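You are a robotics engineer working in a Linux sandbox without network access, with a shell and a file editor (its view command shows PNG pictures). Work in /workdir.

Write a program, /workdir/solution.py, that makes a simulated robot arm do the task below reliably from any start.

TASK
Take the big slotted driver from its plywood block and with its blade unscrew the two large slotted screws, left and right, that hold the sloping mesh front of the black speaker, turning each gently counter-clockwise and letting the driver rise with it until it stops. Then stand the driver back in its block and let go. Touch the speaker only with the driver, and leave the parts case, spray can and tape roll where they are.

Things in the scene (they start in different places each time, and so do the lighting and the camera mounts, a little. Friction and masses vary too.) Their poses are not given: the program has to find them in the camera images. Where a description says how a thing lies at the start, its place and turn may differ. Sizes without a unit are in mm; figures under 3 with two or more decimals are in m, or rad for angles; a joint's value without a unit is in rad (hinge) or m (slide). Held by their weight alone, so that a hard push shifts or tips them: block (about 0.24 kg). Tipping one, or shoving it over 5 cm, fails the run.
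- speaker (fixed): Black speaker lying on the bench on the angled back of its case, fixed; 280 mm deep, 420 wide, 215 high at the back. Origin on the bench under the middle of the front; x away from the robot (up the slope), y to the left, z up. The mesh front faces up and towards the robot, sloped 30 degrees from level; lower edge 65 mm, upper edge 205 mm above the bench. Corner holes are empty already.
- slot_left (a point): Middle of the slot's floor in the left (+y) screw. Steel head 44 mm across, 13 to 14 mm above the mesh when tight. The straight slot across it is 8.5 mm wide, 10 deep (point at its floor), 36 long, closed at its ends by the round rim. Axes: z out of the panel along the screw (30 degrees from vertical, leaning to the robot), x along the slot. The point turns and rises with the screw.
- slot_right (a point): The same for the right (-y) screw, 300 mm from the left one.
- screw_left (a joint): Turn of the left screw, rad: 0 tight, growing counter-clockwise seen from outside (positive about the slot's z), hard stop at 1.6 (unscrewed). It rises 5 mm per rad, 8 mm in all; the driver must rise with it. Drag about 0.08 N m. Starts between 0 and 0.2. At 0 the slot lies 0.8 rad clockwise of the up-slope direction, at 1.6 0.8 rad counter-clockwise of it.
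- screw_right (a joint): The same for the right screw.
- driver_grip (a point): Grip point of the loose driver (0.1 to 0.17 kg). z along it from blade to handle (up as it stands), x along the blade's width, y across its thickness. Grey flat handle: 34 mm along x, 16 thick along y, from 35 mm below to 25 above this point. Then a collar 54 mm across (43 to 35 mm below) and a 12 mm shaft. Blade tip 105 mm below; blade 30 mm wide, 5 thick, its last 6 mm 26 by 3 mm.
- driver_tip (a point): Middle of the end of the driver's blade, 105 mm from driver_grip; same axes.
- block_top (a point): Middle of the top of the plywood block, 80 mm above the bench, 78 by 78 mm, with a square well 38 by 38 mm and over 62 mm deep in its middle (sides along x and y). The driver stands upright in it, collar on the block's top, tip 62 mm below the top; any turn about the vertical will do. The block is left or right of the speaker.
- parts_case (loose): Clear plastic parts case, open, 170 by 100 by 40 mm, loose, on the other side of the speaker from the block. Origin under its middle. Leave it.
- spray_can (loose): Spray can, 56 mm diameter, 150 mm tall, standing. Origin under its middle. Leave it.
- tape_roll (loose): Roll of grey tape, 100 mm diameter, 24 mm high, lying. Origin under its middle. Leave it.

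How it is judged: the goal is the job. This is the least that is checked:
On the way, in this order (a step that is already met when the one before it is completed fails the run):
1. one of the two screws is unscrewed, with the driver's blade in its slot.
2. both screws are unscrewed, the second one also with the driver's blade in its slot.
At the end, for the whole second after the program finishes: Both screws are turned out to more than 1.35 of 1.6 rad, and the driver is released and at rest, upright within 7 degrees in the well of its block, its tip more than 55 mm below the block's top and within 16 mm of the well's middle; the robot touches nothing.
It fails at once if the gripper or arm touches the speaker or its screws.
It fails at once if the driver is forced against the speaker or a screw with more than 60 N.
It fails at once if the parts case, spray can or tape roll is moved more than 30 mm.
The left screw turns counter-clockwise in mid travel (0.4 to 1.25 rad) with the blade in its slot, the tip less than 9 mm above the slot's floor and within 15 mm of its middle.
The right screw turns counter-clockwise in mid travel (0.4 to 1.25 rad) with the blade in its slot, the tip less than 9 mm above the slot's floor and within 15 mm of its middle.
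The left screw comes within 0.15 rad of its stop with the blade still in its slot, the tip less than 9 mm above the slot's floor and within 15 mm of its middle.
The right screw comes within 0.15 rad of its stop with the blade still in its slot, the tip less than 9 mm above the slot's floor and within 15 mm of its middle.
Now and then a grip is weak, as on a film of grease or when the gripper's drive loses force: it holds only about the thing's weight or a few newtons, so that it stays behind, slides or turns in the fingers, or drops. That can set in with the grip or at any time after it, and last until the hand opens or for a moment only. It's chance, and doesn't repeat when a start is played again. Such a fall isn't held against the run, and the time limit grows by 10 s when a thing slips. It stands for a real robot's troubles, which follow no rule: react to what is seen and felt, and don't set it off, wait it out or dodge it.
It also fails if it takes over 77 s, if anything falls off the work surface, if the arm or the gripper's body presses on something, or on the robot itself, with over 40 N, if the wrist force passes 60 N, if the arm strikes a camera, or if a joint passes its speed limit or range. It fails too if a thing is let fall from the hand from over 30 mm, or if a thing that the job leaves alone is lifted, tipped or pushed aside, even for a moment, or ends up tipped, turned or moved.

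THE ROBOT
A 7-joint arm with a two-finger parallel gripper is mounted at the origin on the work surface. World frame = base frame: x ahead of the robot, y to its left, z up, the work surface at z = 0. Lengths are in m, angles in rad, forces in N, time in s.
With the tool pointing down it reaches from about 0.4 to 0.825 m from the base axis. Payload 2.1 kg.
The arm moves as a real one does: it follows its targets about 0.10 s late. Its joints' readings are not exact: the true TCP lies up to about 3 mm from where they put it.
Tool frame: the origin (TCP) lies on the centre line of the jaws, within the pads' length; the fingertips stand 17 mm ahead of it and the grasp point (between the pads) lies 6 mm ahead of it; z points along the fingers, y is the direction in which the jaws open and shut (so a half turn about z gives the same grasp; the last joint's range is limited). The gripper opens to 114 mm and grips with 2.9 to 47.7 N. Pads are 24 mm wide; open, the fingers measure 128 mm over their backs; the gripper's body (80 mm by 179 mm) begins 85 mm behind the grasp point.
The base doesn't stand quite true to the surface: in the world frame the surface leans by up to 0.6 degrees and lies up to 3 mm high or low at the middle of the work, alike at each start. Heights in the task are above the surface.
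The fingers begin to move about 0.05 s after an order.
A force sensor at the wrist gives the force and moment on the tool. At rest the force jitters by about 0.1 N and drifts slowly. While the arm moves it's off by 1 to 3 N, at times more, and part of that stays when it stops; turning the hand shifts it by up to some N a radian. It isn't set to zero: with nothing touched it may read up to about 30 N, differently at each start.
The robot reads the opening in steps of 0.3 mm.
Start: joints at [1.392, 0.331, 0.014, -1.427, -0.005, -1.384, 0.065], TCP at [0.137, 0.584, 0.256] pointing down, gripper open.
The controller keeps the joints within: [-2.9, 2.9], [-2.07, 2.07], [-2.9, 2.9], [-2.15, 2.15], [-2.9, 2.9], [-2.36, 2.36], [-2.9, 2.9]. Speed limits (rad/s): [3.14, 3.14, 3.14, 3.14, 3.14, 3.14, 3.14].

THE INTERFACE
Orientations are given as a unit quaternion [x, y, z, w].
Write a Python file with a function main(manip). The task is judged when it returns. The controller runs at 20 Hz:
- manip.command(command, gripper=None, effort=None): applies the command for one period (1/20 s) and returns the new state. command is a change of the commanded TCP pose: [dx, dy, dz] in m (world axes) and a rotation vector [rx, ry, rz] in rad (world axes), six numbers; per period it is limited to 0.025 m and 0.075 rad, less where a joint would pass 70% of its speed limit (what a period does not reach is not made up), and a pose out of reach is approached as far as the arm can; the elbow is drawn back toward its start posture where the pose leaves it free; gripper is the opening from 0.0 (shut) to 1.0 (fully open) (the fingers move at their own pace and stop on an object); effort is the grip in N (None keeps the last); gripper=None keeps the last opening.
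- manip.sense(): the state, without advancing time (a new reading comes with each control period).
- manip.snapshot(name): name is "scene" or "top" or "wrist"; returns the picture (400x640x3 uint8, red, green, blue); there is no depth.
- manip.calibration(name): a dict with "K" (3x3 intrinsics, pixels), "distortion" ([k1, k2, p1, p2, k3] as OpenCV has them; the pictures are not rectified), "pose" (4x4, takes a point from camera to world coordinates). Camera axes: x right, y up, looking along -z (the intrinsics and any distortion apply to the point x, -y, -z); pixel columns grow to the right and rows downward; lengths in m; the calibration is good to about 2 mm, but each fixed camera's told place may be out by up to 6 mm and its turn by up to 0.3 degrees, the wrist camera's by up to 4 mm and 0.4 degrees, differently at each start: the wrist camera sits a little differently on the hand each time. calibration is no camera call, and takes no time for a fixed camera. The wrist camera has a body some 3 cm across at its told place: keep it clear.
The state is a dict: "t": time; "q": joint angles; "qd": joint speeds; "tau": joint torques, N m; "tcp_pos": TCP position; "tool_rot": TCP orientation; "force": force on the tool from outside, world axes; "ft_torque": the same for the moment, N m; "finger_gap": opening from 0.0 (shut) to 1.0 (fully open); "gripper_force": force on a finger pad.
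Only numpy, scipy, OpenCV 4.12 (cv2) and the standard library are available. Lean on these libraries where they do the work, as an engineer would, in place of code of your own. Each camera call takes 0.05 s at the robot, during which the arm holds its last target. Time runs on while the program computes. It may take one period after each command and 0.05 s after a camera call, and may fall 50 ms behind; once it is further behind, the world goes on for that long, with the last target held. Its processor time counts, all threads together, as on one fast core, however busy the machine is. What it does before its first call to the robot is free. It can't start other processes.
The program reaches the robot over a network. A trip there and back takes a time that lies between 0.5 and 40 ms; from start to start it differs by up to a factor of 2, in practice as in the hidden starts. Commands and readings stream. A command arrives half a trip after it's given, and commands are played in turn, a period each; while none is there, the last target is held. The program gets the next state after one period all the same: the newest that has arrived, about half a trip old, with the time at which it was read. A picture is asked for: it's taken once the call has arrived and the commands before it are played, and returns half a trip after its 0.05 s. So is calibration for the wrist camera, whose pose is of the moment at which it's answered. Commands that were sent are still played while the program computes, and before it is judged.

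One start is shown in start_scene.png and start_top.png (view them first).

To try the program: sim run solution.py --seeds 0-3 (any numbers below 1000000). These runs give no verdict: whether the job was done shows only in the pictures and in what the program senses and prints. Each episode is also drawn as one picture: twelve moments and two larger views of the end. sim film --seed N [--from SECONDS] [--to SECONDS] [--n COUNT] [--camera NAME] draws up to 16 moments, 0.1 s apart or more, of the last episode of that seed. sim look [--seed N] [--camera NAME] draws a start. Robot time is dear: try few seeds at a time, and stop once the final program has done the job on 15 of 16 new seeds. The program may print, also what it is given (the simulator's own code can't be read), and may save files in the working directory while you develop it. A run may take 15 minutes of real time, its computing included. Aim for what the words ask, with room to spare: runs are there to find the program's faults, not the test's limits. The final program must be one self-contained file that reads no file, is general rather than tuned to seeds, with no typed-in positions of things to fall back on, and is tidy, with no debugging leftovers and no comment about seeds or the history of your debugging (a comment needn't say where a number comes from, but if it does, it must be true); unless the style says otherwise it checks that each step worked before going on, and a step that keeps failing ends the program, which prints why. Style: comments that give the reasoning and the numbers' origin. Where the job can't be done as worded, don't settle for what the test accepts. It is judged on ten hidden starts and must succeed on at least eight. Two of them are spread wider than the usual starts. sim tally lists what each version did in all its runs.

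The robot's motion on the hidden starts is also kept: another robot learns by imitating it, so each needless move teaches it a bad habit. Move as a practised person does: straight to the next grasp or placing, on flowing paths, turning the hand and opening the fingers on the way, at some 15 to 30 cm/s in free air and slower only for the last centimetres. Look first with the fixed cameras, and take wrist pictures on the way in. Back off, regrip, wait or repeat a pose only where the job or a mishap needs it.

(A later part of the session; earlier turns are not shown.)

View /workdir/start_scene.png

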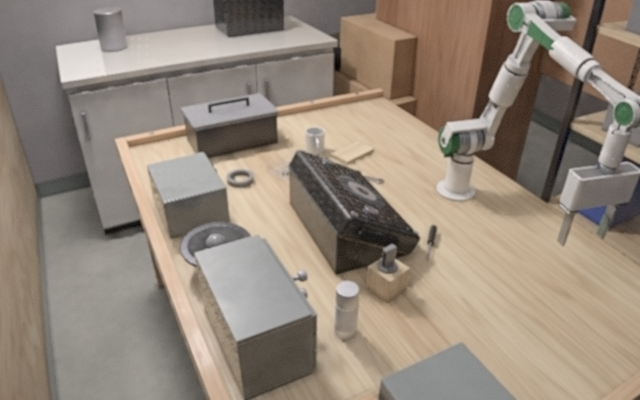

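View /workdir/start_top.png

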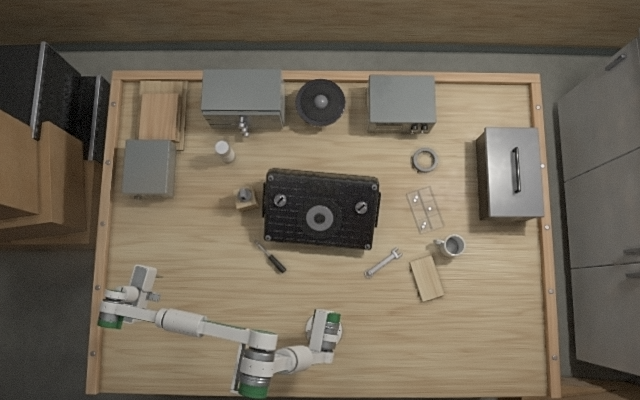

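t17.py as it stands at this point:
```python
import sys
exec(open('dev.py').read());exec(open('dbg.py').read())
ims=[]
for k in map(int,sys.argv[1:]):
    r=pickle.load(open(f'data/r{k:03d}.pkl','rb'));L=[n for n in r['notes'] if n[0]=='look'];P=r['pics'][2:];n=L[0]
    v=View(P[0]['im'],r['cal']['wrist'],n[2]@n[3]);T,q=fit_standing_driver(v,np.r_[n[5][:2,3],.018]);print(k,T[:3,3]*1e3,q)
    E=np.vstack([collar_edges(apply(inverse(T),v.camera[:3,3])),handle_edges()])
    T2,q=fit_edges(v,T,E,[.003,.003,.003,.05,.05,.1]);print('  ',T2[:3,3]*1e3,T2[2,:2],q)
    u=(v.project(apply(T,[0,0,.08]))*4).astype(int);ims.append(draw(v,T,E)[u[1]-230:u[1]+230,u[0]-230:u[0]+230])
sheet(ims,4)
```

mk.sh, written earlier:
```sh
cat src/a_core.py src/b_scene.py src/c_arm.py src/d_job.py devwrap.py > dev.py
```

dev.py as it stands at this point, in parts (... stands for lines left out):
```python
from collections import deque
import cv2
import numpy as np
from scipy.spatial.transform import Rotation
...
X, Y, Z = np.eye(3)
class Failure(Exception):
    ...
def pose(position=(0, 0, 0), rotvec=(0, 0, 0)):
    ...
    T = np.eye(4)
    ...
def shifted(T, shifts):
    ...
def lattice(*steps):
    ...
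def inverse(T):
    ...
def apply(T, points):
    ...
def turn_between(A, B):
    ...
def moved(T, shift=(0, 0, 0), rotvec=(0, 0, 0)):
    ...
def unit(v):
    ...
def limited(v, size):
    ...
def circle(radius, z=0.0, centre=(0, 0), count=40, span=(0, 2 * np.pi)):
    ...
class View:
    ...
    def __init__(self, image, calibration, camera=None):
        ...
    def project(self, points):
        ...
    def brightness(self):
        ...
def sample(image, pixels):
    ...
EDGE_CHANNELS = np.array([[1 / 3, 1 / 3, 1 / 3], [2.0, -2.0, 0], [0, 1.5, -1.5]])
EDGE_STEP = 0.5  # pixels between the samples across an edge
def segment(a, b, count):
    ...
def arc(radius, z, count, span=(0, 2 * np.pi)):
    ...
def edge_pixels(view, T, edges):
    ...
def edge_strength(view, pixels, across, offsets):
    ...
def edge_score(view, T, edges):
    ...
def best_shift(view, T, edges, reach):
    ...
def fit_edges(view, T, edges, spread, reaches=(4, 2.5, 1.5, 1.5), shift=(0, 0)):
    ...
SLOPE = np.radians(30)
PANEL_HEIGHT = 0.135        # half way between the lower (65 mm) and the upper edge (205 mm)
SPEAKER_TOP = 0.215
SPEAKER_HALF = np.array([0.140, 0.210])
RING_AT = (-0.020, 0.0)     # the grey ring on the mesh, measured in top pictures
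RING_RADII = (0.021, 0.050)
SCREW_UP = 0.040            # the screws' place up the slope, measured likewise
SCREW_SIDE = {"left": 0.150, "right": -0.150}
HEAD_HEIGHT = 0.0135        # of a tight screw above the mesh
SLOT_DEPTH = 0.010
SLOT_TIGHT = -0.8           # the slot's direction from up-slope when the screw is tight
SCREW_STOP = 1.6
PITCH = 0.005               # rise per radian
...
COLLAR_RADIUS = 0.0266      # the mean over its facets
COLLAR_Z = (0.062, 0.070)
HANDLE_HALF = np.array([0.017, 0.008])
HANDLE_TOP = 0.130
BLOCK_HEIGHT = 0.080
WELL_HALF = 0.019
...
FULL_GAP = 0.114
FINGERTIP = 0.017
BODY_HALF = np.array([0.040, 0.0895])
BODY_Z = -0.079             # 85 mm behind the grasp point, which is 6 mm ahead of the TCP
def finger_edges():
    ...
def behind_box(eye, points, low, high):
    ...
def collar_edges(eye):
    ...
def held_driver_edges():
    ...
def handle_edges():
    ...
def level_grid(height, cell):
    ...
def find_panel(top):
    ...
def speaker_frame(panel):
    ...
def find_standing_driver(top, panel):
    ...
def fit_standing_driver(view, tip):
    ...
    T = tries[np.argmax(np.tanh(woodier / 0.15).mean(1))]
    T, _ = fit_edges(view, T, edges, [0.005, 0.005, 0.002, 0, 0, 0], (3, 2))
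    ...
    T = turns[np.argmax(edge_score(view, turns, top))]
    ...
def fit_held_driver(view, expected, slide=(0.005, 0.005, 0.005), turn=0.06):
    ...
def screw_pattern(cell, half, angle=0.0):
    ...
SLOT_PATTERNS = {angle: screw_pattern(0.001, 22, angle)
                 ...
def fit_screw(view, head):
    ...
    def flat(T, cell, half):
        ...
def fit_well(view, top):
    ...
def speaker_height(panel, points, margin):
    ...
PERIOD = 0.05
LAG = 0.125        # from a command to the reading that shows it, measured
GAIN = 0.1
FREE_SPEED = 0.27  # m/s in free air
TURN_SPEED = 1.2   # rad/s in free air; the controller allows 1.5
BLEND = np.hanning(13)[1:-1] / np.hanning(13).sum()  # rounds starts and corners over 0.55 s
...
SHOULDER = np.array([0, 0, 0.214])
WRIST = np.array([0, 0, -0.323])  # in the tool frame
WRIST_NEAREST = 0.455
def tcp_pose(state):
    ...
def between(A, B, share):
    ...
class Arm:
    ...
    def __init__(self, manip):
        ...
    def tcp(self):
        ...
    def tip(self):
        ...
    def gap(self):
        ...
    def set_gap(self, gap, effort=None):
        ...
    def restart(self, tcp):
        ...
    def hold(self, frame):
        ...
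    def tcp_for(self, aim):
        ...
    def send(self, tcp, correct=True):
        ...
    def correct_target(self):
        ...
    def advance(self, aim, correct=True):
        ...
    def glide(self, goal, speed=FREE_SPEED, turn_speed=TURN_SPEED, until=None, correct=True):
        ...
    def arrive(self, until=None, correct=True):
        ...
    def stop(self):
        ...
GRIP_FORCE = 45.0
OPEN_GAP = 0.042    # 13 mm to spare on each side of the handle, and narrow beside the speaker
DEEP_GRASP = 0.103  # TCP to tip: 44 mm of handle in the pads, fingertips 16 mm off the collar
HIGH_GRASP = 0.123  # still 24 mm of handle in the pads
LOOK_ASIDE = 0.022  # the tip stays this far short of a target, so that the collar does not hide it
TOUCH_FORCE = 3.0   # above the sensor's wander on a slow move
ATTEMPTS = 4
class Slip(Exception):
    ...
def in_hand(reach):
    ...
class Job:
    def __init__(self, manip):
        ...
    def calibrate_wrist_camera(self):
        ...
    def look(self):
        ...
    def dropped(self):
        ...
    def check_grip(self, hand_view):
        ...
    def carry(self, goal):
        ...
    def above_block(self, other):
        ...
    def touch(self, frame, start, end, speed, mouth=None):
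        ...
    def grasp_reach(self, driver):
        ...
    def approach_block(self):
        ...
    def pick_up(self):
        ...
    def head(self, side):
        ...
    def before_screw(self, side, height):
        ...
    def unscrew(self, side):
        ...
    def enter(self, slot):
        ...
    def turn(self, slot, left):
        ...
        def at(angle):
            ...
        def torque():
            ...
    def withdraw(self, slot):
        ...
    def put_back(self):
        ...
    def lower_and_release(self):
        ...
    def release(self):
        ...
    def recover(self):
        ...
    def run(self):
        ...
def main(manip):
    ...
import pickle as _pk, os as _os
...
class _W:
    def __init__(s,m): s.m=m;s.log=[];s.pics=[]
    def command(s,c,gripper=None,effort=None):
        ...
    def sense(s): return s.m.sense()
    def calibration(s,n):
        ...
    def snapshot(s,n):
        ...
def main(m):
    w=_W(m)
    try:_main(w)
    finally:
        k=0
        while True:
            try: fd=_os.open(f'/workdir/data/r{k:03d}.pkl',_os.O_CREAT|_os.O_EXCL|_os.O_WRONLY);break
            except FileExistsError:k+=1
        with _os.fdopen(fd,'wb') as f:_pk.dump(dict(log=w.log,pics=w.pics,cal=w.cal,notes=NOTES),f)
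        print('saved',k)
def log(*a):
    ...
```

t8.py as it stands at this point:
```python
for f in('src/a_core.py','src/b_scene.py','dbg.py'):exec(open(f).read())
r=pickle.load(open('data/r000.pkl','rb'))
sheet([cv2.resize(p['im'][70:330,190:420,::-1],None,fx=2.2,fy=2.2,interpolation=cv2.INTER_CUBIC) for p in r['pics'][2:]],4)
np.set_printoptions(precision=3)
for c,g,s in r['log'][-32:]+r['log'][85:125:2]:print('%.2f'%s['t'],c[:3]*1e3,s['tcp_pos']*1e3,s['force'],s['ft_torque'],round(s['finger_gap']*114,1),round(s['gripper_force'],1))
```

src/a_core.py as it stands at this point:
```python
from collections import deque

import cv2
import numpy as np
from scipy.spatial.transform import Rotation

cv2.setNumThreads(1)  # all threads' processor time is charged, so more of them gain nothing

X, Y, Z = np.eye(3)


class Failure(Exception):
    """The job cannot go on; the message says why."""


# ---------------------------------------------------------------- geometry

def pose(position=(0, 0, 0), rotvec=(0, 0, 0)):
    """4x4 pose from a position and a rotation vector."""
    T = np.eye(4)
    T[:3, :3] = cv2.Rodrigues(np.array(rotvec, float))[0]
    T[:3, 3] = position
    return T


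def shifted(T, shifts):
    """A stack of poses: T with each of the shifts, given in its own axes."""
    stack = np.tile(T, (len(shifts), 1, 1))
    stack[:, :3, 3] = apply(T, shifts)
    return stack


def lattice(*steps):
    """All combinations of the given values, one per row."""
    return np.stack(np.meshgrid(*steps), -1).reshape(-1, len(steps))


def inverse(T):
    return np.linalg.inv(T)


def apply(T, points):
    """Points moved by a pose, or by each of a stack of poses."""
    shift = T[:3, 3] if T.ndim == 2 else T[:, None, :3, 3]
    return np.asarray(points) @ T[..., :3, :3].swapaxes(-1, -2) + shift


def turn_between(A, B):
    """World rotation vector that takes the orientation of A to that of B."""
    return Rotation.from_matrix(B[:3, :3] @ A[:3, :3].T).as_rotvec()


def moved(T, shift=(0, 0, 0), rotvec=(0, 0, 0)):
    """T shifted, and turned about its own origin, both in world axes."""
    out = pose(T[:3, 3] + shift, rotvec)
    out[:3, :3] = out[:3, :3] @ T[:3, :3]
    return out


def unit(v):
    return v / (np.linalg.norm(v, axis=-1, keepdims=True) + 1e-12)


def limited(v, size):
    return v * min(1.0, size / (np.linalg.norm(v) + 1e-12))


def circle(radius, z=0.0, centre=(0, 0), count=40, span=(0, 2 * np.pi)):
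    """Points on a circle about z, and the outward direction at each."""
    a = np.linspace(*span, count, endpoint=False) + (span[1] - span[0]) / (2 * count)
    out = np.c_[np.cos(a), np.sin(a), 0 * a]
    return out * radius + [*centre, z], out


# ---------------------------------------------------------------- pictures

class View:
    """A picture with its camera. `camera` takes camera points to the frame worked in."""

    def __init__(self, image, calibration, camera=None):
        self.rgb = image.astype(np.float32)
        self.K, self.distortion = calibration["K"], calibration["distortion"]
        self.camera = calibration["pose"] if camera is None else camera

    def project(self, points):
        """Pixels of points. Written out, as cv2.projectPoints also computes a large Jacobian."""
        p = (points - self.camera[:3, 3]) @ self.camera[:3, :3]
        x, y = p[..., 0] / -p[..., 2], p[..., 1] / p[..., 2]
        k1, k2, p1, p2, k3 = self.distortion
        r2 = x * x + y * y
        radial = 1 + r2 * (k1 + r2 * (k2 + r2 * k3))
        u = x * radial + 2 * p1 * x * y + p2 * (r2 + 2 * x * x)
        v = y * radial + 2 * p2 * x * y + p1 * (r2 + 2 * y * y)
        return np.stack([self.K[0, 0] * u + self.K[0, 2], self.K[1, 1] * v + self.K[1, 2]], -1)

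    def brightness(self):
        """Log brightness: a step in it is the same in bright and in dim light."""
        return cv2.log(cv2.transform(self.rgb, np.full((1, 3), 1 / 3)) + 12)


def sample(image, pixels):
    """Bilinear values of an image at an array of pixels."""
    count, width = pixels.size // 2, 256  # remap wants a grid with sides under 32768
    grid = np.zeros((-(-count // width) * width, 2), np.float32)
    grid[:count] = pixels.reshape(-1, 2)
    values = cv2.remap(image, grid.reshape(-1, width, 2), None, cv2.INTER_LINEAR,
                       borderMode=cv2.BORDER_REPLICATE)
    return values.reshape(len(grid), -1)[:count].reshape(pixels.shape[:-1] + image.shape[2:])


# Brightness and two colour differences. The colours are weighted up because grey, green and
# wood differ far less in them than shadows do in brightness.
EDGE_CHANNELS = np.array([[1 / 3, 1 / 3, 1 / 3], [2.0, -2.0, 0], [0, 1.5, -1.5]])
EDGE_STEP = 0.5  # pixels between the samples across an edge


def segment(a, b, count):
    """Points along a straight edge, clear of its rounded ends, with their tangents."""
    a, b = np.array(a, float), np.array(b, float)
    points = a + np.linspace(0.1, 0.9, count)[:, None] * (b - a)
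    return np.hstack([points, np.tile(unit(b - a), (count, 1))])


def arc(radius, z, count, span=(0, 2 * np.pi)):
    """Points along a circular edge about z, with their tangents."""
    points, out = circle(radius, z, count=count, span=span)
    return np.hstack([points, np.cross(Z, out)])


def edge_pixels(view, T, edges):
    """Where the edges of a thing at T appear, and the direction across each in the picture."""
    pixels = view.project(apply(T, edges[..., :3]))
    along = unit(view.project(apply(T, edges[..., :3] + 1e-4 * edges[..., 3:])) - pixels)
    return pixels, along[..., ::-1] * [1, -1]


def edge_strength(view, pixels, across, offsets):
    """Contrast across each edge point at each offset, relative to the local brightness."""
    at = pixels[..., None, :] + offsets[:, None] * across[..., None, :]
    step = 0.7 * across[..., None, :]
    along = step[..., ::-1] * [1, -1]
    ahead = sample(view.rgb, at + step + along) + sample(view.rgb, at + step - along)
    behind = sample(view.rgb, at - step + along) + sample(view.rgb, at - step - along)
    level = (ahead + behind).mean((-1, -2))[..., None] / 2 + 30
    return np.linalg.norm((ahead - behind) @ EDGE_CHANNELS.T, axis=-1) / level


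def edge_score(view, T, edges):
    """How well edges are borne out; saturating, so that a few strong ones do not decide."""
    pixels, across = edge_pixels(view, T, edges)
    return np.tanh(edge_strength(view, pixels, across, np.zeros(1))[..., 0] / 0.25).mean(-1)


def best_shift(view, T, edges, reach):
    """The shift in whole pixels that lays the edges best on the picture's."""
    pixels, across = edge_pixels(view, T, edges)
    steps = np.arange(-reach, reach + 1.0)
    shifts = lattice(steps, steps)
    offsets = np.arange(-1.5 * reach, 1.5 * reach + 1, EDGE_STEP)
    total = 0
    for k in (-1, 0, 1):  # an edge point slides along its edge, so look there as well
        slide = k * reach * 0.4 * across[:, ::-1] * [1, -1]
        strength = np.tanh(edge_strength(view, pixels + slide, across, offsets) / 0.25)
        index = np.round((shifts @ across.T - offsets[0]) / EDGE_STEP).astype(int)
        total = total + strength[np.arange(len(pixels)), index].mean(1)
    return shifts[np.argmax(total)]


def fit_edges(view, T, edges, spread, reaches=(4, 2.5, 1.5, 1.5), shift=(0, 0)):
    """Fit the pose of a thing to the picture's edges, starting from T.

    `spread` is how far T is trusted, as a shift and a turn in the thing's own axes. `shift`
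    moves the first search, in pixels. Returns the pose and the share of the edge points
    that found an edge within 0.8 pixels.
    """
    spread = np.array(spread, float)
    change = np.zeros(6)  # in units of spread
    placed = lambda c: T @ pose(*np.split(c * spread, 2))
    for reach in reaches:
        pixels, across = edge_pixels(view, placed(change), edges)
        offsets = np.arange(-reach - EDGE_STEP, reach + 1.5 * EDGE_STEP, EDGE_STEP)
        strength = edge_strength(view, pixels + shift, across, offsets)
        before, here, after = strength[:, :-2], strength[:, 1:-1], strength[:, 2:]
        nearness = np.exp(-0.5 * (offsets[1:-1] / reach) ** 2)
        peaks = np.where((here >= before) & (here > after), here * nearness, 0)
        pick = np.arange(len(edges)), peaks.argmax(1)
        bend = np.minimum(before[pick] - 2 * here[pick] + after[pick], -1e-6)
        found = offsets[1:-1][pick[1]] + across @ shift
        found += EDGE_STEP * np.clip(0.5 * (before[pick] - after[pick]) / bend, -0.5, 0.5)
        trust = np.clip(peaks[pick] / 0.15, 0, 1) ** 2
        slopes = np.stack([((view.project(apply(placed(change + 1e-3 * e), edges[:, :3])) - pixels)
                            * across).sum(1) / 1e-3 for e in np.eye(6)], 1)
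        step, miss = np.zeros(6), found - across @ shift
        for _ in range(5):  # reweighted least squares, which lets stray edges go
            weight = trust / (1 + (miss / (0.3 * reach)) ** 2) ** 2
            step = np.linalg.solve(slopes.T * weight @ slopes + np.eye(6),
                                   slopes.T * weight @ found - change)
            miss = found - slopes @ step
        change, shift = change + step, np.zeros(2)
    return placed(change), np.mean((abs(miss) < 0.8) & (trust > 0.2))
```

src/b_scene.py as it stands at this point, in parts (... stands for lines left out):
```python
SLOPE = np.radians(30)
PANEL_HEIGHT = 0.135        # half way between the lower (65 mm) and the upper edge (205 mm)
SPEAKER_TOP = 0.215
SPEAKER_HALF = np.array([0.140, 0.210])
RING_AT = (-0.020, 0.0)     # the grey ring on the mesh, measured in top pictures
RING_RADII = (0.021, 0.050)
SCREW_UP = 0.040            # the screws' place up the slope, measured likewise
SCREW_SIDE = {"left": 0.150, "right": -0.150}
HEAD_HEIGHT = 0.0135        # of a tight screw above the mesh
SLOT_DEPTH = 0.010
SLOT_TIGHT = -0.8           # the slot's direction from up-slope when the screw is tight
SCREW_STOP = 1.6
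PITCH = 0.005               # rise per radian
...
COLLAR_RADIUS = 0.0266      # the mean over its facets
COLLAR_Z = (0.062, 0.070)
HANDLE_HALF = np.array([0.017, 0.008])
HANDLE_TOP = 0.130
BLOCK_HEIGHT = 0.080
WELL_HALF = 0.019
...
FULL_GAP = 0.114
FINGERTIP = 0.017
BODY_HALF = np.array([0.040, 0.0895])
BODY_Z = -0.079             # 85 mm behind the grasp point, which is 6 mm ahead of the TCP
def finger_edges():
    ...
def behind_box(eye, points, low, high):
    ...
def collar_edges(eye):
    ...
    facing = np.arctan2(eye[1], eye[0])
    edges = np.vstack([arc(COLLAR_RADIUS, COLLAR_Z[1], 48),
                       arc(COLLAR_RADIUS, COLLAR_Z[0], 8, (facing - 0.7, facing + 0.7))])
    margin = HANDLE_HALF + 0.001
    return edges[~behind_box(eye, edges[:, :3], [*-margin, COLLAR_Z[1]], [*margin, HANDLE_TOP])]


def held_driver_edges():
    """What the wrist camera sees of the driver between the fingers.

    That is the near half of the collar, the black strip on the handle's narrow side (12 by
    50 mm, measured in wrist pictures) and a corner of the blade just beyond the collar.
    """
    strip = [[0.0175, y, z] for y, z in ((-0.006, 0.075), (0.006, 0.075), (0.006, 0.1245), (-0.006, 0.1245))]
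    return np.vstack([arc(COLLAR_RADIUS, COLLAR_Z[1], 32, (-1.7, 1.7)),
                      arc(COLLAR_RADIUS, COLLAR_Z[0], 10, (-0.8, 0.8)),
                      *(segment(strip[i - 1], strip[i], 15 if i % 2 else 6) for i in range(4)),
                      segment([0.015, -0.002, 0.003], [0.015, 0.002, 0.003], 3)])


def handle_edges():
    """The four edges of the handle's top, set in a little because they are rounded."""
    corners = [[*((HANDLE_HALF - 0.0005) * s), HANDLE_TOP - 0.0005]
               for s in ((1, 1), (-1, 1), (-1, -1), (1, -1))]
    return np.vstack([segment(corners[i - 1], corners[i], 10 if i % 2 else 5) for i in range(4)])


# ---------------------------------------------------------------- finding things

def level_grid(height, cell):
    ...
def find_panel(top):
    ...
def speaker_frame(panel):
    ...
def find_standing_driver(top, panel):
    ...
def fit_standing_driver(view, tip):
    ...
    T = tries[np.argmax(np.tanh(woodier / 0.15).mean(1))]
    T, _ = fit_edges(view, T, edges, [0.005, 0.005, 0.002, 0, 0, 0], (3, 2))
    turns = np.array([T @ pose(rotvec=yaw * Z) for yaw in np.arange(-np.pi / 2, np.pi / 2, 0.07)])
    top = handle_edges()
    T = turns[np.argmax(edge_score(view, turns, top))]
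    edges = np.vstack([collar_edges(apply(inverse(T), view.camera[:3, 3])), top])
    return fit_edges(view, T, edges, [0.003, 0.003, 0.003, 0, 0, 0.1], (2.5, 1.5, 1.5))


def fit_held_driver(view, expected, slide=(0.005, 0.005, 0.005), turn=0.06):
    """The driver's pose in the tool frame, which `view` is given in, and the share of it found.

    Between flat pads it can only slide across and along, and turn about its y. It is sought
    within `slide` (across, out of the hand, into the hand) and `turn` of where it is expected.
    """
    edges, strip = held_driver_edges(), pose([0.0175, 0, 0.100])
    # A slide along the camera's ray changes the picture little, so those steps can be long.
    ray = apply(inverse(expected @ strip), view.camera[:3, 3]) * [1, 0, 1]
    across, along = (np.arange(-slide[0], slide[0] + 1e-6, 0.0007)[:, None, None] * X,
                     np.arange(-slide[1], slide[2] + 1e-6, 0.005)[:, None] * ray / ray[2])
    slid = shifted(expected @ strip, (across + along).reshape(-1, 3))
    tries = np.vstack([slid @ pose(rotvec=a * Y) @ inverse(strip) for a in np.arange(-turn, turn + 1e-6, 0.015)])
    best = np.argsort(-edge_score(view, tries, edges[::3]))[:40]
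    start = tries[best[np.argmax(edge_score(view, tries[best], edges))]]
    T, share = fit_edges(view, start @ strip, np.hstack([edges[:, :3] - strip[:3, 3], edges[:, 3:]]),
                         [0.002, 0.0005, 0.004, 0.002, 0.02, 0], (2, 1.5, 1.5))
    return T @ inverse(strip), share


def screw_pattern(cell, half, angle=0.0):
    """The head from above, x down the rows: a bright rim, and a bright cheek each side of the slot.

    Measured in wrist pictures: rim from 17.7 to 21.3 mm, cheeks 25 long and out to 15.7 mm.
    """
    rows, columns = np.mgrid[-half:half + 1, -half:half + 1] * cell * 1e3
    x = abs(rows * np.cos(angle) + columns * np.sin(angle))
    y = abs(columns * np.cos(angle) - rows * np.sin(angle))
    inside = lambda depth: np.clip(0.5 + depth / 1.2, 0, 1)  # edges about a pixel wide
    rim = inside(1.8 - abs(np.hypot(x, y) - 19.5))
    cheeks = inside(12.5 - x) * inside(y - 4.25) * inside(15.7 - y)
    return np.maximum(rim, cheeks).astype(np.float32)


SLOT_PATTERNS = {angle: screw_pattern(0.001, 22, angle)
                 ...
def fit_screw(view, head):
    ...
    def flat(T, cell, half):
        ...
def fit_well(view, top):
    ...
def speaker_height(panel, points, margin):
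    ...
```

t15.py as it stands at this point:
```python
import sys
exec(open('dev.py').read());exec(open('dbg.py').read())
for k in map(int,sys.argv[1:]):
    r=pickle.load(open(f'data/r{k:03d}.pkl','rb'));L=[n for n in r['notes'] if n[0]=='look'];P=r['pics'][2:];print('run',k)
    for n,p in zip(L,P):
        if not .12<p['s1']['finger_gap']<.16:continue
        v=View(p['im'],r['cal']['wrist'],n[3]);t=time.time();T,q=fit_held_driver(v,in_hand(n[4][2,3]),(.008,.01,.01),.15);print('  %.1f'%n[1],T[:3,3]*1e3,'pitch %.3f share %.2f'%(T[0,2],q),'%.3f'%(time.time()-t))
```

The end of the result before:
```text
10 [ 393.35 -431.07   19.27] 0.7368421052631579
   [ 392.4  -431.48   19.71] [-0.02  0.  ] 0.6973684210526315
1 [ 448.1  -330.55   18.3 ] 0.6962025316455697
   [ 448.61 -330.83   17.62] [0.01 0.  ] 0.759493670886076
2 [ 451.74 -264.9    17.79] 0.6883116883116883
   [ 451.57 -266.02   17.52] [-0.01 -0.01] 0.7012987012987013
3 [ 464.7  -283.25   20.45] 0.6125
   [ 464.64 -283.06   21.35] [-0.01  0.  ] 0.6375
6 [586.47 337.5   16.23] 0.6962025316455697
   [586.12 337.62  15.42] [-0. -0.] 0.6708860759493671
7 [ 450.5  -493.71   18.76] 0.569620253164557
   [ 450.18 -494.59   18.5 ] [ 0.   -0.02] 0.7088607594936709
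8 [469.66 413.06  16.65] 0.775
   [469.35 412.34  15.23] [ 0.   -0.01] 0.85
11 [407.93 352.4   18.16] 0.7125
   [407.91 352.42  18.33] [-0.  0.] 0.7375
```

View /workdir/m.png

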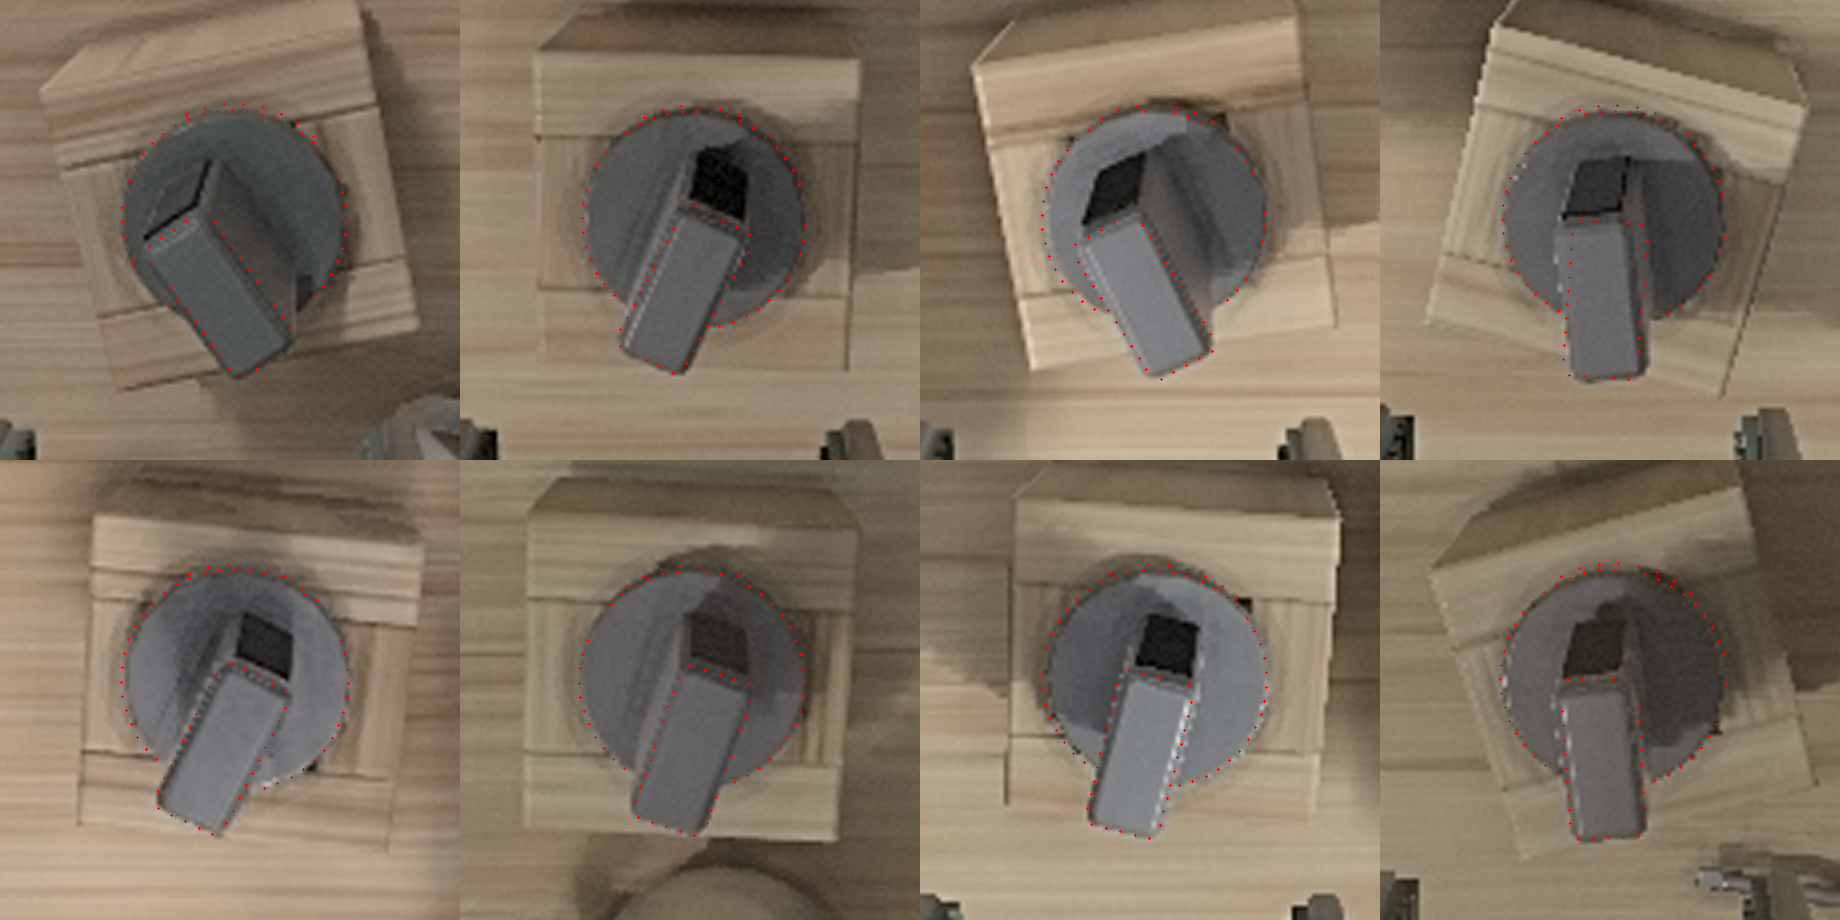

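```bash
cd /workdir; cat > t18.py <<'E'
exec(open('dev.py').read());exec(open('dbg.py').read())
def poly(R,z,ks,n=2):
    v=lambda k:[R*np.cos(k*np.pi/8),R*np.sin(k*np.pi/8),z]
    return np.vstack([segment(v(k),v(k+1),n+2)[1:-1] for k in ks])
G=dict(ctopF=poly(.027,.070,range(-2,2)),ctopS=poly(.027,.070,[-5,-4,3,4],3),cbot=poly(.027,.062,range(-3,3)),
 s0=segment([.0175,-.006,.075],[.0175,.006,.075],8),s1=segment([.017,-.006,.125],[.017,.006,.125],8),
 sl=segment([.0175,-.006,.075],[.0175,-.006,.125],6),sr=segment([.017,.006,.125],[.017,.006,.075],6),
 far=segment([-.0165,-.005,.1295],[-.0165,.005,.1295],6),bl=segment([.015,-.002,.003],[.015,.002,.003],4))
E=np.vstack(list(G.values()));idx=np.cumsum([0]+[len(g) for g in G.values()])
ims=[];R=[]
for k,i,x,z in((1,3,-.5,101.5),(3,3,-.4,102.7),(8,3,-2,104.7),(11,7,-1.5,104.7),(4,3,1.2,99),(7,10,.3,99.7),(6,3,-.7,123),(2,3,-1.4,104.5),(1,5,-.5,101.5),(8,5,-2,104.7)):
    r=pickle.load(open(f'data/r{k:03d}.pkl','rb'));L=[n for n in r['notes'] if n[0]=='look'];P=r['pics'][2:]
    v=View(P[i]['im'],r['cal']['wrist'],L[i][3]);T,q=fit_edges(v,pose([x*1e-3,0,z*1e-3],np.pi*X),E,[.002,.0005,.004,.002,.01,0],(3,2,1.5,1.5))
    px,ac=edge_pixels(v,T,E);o=np.arange(-2,2.01,.1);d=o[edge_strength(v,px,ac,o).argmax(1)]
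    R.append([np.median(d[a:b]) for a,b in zip(idx,idx[1:])]);print(k,T[:3,3]*1e3,'%.3f %.2f'%(T[0,2],q),np.array(R[-1]))
    u=int(v.project(apply(T,[0,0,0]))[1])-25;ims.append(draw(v,T,E,k=5)[u*5:(u+170)*5,255*5:355*5])
print(list(G),np.median(R,0));sheet(ims,5)
E
python3 t18.py
```

View /workdir/m.png

```text
1 [ 0.44 -0.12 99.17] -0.000 0.77 [-0.05  0.   -0.3   0.6  -2.    0.65  0.15  0.25 -0.25]
3 [ -0.04  -0.17 101.58] -0.002 0.73 [ 0.1  -0.1   0.1   2.   -2.   -0.3   0.05 -0.1  -1.1 ]
8 [ -1.44  -0.02 102.65] 0.003 0.76 [-0.05  0.    0.2   2.   -2.   -0.1   0.15 -0.1   0.05]
11 [ -1.13  -0.14 103.68] -0.001 0.70 [ 0.    0.25  0.3   2.   -2.    0.05  0.05  0.4  -1.1 ]
4 [ 1.23 -0.07 98.27] 0.001 0.59 [ 1.1  -0.4   0.    1.4  -1.9  -0.05  1.05  0.1  -0.1 ]
7 [ -0.18  -0.31 100.28] 0.005 0.69 [ 0.05  0.1   0.3   1.5  -2.    0.05  1.2   0.1  -1.9 ]
6 [ -0.03  -0.15 120.41] 0.008 0.89 [-2.    0.15  0.8   1.9  -0.2  -0.45  0.    0.2  -1.85]
2 [ -1.04  -0.17 102.  ] 0.004 0.53 [-0.3  -0.15  0.6   1.25 -2.    0.1   1.    0.    0.25]
1 [ -0.2   -0.09 101.48] -0.002 0.80 [-2.   -0.25 -0.15  0.1  -2.    0.    1.2  -0.1  -0.2 ]
8 [ -1.83  -0.14 103.95] 0.003 0.71 [-0.75 -0.05  0.05 -1.2  -2.   -0.2   0.1   0.   -0.1 ]
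['ctopF', 'ctopS', 'cbot', 's0', 's1', 'sl', 'sr', 'far', 'bl'] [-0.05 -0.02  0.15  1.45 -2.   -0.02  0.15  0.05 -0.22]
```

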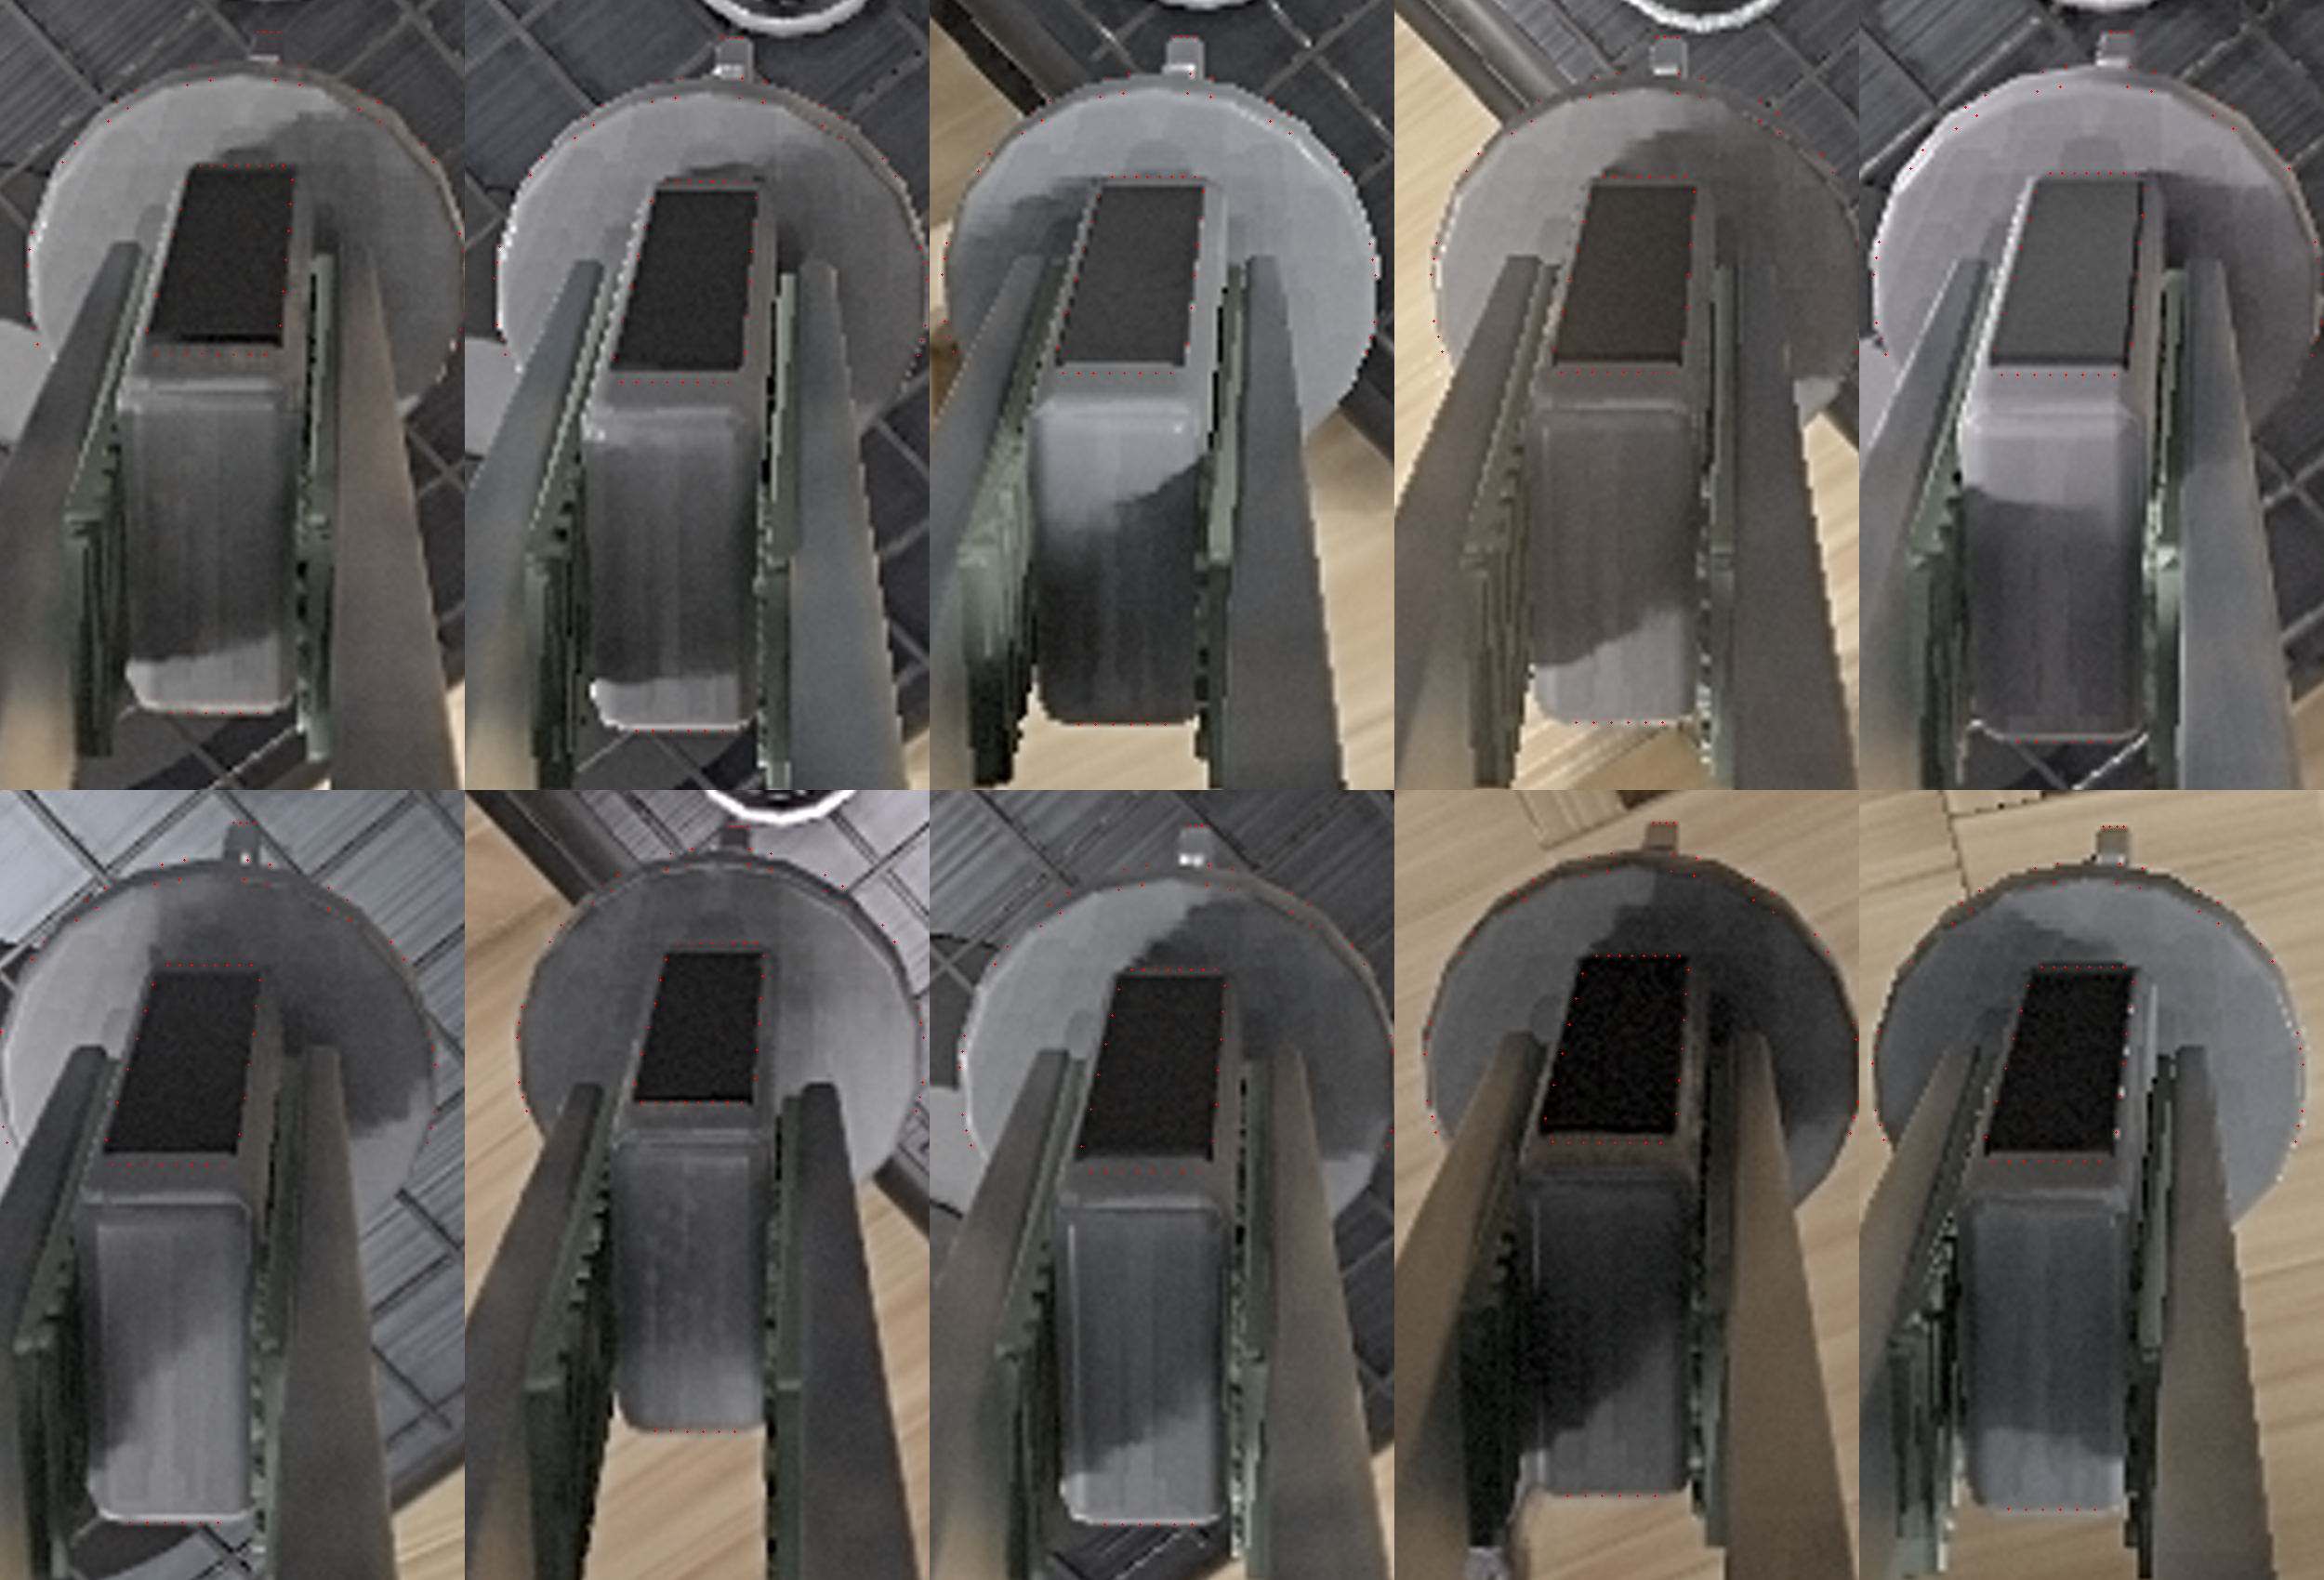

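```bash
cd /workdir; python3 - <<'E'
s=open('src/a_core.py').read()
a=s.index("def edge_score");b=s.index("def best_shift")
s=s[:a]+'''def edge_score(view, T, edges, blur=0.7):
    """How well edges are borne out at each pose of a stack; a few strong ones do not decide."""
    pixels, across = edge_pixels(view, T, edges)
    low, high = np.clip([pixels.min((0, 1)) - 6, pixels.max((0, 1)) + 7], 0, None).astype(int)
    part = view.rgb[min(low[1], len(view.rgb) - 8):high[1], min(low[0], view.rgb.shape[1] - 8):high[0]]
    level = cv2.blur(part @ np.float32(EDGE_CHANNELS[0]), (5, 5))[..., None] + 30
    channels = cv2.transform(part, EDGE_CHANNELS)
    u, v = (cv2.Sobel(channels, -1, *d, scale=1 / 3) / level for d in ((1, 0), (0, 1)))
    tensor = cv2.GaussianBlur(cv2.merge([a @ np.float32([1, 1, 1]) for a in (u * u, u * v, v * v)]), (0, 0), blur)
    uu, uv, vv = np.moveaxis(sample(tensor, pixels - low), -1, 0)
    x, y = across[..., 0], across[..., 1]
    return np.tanh(np.sqrt(abs(uu * x * x + 2 * uv * x * y + vv * y * y)) / 0.25).mean(-1)


'''+s[b:]
open('src/a_core.py','w').write(s)
s=open('src/b_scene.py').read()
a=s.index("def held_driver_edges");b=s.index("def handle_edges")
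s=s[:a]+'''def held_driver_edges():
    """What the wrist camera sees of the driver between the fingers, measured in its pictures.

    That is the near half of the 16-sided collar, the black strip on the handle's narrow side,
    the far edge of the handle's top, and a corner of the blade just beyond the collar.
    """
    corner = lambda k, z: [0.027 * np.cos(k * np.pi / 8), 0.027 * np.sin(k * np.pi / 8), z]
    facet = lambda k, z: segment(corner(k, z), corner(k + 1, z), 5)[1:-1]
    strip = [[0.0175, -0.006, 0.077], [0.0175, 0.006, 0.077], [0.017, 0.006, 0.1227], [0.017, -0.006, 0.1227]]
    return np.vstack([*(facet(k, COLLAR_Z[1]) for k in (-5, -4, -2, -1, 0, 1, 3, 4)),
                      *(facet(k, COLLAR_Z[0]) for k in range(-3, 3)),
                      *(segment(strip[i - 1], strip[i], 6) for i in range(4)),
                      segment([-0.0165, -0.005, 0.1295], [-0.0165, 0.005, 0.1295], 6),
                      segment([0.0153, -0.002, 0.003], [0.0153, 0.002, 0.003], 4)])


'''+s[b:]
a=s.index("def fit_held_driver");b=s.index("def screw_pattern")
s=s[:a]+'''def fit_held_driver(view, expected, across, along, turn):
    """The driver's pose in the tool frame, which `view` is given in, and the share of it found.

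    Between flat pads it can only slide across and along, and turn about its y. It is sought
    within those ranges of where it is expected.
    """
    pivot = pose([0, 0, 0.090])
    edges = held_driver_edges() - np.r_[pivot[:3, 3], 0, 0, 0]
    # A slide along the camera's ray changes the picture little, so those steps can be long.
    ray = apply(inverse(expected @ pivot), view.camera[:3, 3]) * [1, 0, 1]
    steps = lambda reach, step: step * np.arange(-round(reach / step), round(reach / step) + 1)
    slid = shifted(expected @ pivot, lattice(steps(across, 0.0007), steps(along, 0.003)) @ [X, ray / ray[2]])
    tries = np.vstack([slid @ pose(rotvec=a * Y) for a in steps(turn, 0.015)])
    if len(tries) > 1000:
        tries = tries[np.argsort(-edge_score(view, tries, edges[1::3], 1.0))[:1000]]
    start = tries[np.argmax(edge_score(view, tries, edges))]
    T, share = fit_edges(view, start, edges, [0.002, 0.0005, 0.003, 0.002, 0.015, 0], (2, 1.5, 1.5))
    return T @ inverse(pivot), share


'''+s[b:]
open('src/b_scene.py','w').write(s)
E
sh mk.sh; sed -i 's/(.008,.01,.01),.15/.005,.009,.12/' t15.py; python3 t15.py 1 2 3 4 6 7 8 9 10 11; python3 t17.py 10 1 2 3 6 7 8 11 | grep -v '^ '
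```

```text
run 1
  6.6 [  0.42  -0.11 100.34] pitch -0.001 share 0.72 0.118
  7.2 [ -0.18  -0.06 100.91] pitch 0.001 share 0.59 0.114
  9.2 [ 0.68 -0.04 99.01] pitch -0.002 share 0.87 0.101
  17.7 [ -0.1   -0.06 100.28] pitch 0.003 share 0.82 0.097
  26.8 [ -0.22  -0.13 100.97] pitch 0.001 share 0.67 0.112
run 2
  6.3 [ -0.76  -0.29 103.18] pitch -0.001 share 0.79 0.116
  6.8 [ -2.53  -0.28 100.81] pitch 0.031 share 0.83 0.103
  8.8 [ -1.24  -0.25 101.07] pitch 0.011 share 0.87 0.100
  16.8 [ -0.28  -0.26 103.94] pitch -0.013 share 0.72 0.110
  25.8 [ -1.52  -0.26 101.49] pitch 0.017 share 0.78 0.105
run 3
  6.3 [  0.64  -0.2  102.39] pitch -0.010 share 0.89 0.099
  6.9 [  0.67  -0.21 102.43] pitch -0.011 share 0.74 0.103
  8.6 [ -0.12  -0.1  101.32] pitch 0.000 share 0.91 0.096
  16.8 [ -0.54  -0.17 102.4 ] pitch -0.001 share 0.87 0.097
  25.3 [ -0.21  -0.15 101.36] pitch 0.004 share 0.91 0.091
run 4
  6.6 [ 1.9  -0.17 99.75] pitch -0.010 share 0.76 0.100
  7.1 [ 1.83 -0.24 99.63] pitch -0.009 share 0.74 0.082
  8.8 [ 3.88 -0.05 98.18] pitch -0.021 share 0.62 0.087
  12.1 [ 3.9  -0.05 98.17] pitch -0.021 share 0.57 0.087
  20.1 [ 0.98 -0.07 99.48] pitch -0.003 share 0.76 0.092
  28.6 [ 1.58 -0.22 99.32] pitch -0.005 share 0.78 0.083
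run 6
  4.7 [ -0.35  -0.47 122.71] pitch -0.002 share 0.79 0.098
  5.3 [  0.28  -0.51 122.73] pitch -0.007 share 0.80 0.084
  7.3 [  0.55  -0.3  121.71] pitch -0.006 share 0.82 0.081
  15.3 [ -0.27  -0.23 119.23] pitch 0.008 share 0.96 0.080
  24.7 [ -0.86  -0.38 121.44] pitch 0.010 share 0.74 0.083
run 7
  7.0 [  0.65  -0.42 100.63] pitch -0.002 share 0.74 0.090
  7.5 [-0.24 -0.29 98.56] pitch 0.019 share 0.80 0.088
  10.3 [ -8.12  -0.32 102.03] pitch 0.070 share 0.80 0.084
  10.9 [ -8.22  -0.31 102.09] pitch 0.071 share 0.83 0.089
  13.5 [ -6.87  -0.13 101.43] pitch 0.070 share 0.64 0.091
  18.9 [ -1.56  -0.3  100.56] pitch 0.022 share 0.83 0.088
  19.5 [-0.26 -0.38 99.64] pitch 0.009 share 0.67 0.094
  22.3 [-0.58 -0.35 99.88] pitch 0.010 share 0.86 0.100
  25.3 [ -0.59  -0.36 100.18] pitch 0.008 share 0.88 0.093
  33.2 [-0.36 -0.3  98.95] pitch 0.011 share 0.82 0.099
  36.3 [ -1.05  -0.34 100.81] pitch 0.014 share 0.76 0.093
  45.7 [-0.37 -0.27 99.54] pitch 0.010 share 0.78 0.086
run 8
  4.2 [ -1.34   0.05 103.12] pitch 0.001 share 0.82 0.100
  4.7 [ -3.62   0.04 103.83] pitch 0.025 share 0.78 0.093
  6.3 [ -1.8   -0.05 102.84] pitch 0.004 share 0.89 0.101
  14.7 [ -1.65  -0.02 102.28] pitch 0.005 share 0.95 0.096
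  23.5 [ -2.04  -0.16 104.14] pitch 0.003 share 0.87 0.093
run 9
  6.6 [ 1.56 -0.19 99.7 ] pitch -0.009 share 0.72 0.099
  7.1 [ 1.78 -0.23 99.49] pitch -0.010 share 0.70 0.096
  8.9 [ 1.   -0.1  98.49] pitch -0.000 share 0.74 0.104
  12.4 [-8.87 -0.26 96.46] pitch 0.092 share 0.64 0.098
  13.0 [-8.88 -0.22 96.44] pitch 0.092 share 0.71 0.094
  14.6 [-6.98 -0.27 98.06] pitch 0.071 share 0.70 0.084
  20.0 [ -0.04  -0.18 101.5 ] pitch 0.000 share 0.70 0.091
  20.5 [  1.77  -0.25 102.59] pitch -0.021 share 0.74 0.090
  22.3 [-3.43  0.02 99.48] pitch 0.047 share 0.71 0.086
  25.6 [-8.75  0.02 99.21] pitch 0.091 share 0.68 0.095
  26.2 [-8.78  0.04 99.21] pitch 0.091 share 0.68 0.106
  27.7 [ -7.    -0.18 103.4 ] pitch 0.056 share 0.61 0.090
  33.0 [  0.23  -0.16 101.37] pitch -0.003 share 0.70 0.089
  33.5 [  0.22  -0.26 101.56] pitch -0.003 share 0.75 0.090
  35.3 [ 0.11 -0.22 98.99] pitch 0.009 share 0.72 0.088
  38.7 [-0.09 -0.22 98.75] pitch 0.012 share 0.72 0.085
  47.3 [ -0.2   -0.05 101.42] pitch -0.001 share 0.78 0.085
  56.4 [ -0.63  -0.17 101.6 ] pitch 0.004 share 0.67 0.083
run 10
  6.9 [ -2.15  -0.26 100.16] pitch 0.032 share 0.86 0.089
  7.4 [-2.52 -0.24 99.93] pitch 0.037 share 0.78 0.093
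  10.0 [ -1.77  -0.1  100.77] pitch 0.020 share 0.74 0.092
  13.4 [ -1.67  -0.21 101.01] pitch 0.018 share 0.79 0.090
  21.4 [ -1.64  -0.19 100.04] pitch 0.028 share 0.67 0.092
  22.0 [  1.    -0.21 101.69] pitch -0.005 share 0.55 0.095
  25.4 [ -1.77  -0.28 102.6 ] pitch 0.014 share 0.74 0.095
  26.0 [ -1.6   -0.31 102.35] pitch 0.014 share 0.76 0.090
  26.9 [ -1.65  -0.24 100.78] pitch 0.024 share 0.72 0.095
  32.2 [ -1.4   -0.22 104.82] pitch 0.012 share 0.76 0.091
  32.8 [ -1.35  -0.23 104.86] pitch 0.011 share 0.71 0.088
  33.4 [ -1.55  -0.22 104.82] pitch 0.013 share 0.76 0.094
  47.5 [ -2.54  -0.29 101.13] pitch 0.032 share 0.76 0.101
  48.0 [ -1.75  -0.34 103.44] pitch 0.011 share 0.74 0.100
  48.7 [ -1.85  -0.33 103.7 ] pitch 0.011 share 0.79 0.100
  53.4 [ -3.22  -0.19 107.29] pitch 0.011 share 0.76 0.100
  53.9 [ -3.24  -0.23 107.43] pitch 0.011 share 0.80 0.093
  57.6 [ -1.99   0.03 104.21] pitch 0.019 share 0.58 0.099
  61.0 [ -3.85   0.04 107.65] pitch 0.014 share 0.78 0.098
  64.8 [ -3.87   0.02 107.63] pitch 0.014 share 0.78 0.096
  68.3 [ -3.86   0.09 107.59] pitch 0.014 share 0.78 0.101
run 11
  4.1 [ -3.34  -0.19 105.57] pitch -0.001 share 0.82 0.097
  4.7 [ -4.72  -0.15 105.37] pitch 0.016 share 0.74 0.093
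  5.3 [ -3.7   -0.21 106.48] pitch -0.000 share 0.89 0.096
  10.2 [ -1.1   -0.13 103.67] pitch -0.002 share 0.83 0.092
  10.7 [ -0.74  -0.18 103.74] pitch -0.006 share 0.80 0.096
  12.6 [ -1.12  -0.1  102.65] pitch 0.002 share 0.86 0.090
  20.8 [ -1.14  -0.08 102.6 ] pitch 0.002 share 0.89 0.096
  24.0 [ -1.14  -0.13 102.67] pitch 0.002 share 0.92 0.099
  32.9 [ -1.24  -0.16 103.17] pitch 0.001 share 0.89 0.095
10 [ 393.35 -431.07   19.27] 0.7368421052631579
1 [ 448.22 -330.45   18.79] 0.7088607594936709
2 [ 451.74 -264.9    17.79] 0.6883116883116883
3 [ 463.93 -282.88   19.66] 0.6455696202531646
6 [586.45 337.63  16.56] 0.6835443037974683
7 [ 450.5  -493.71   18.76] 0.569620253164557
8 [469.68 412.7   16.97] 0.620253164556962
11 [407.93 352.4   18.16] 0.7125
```

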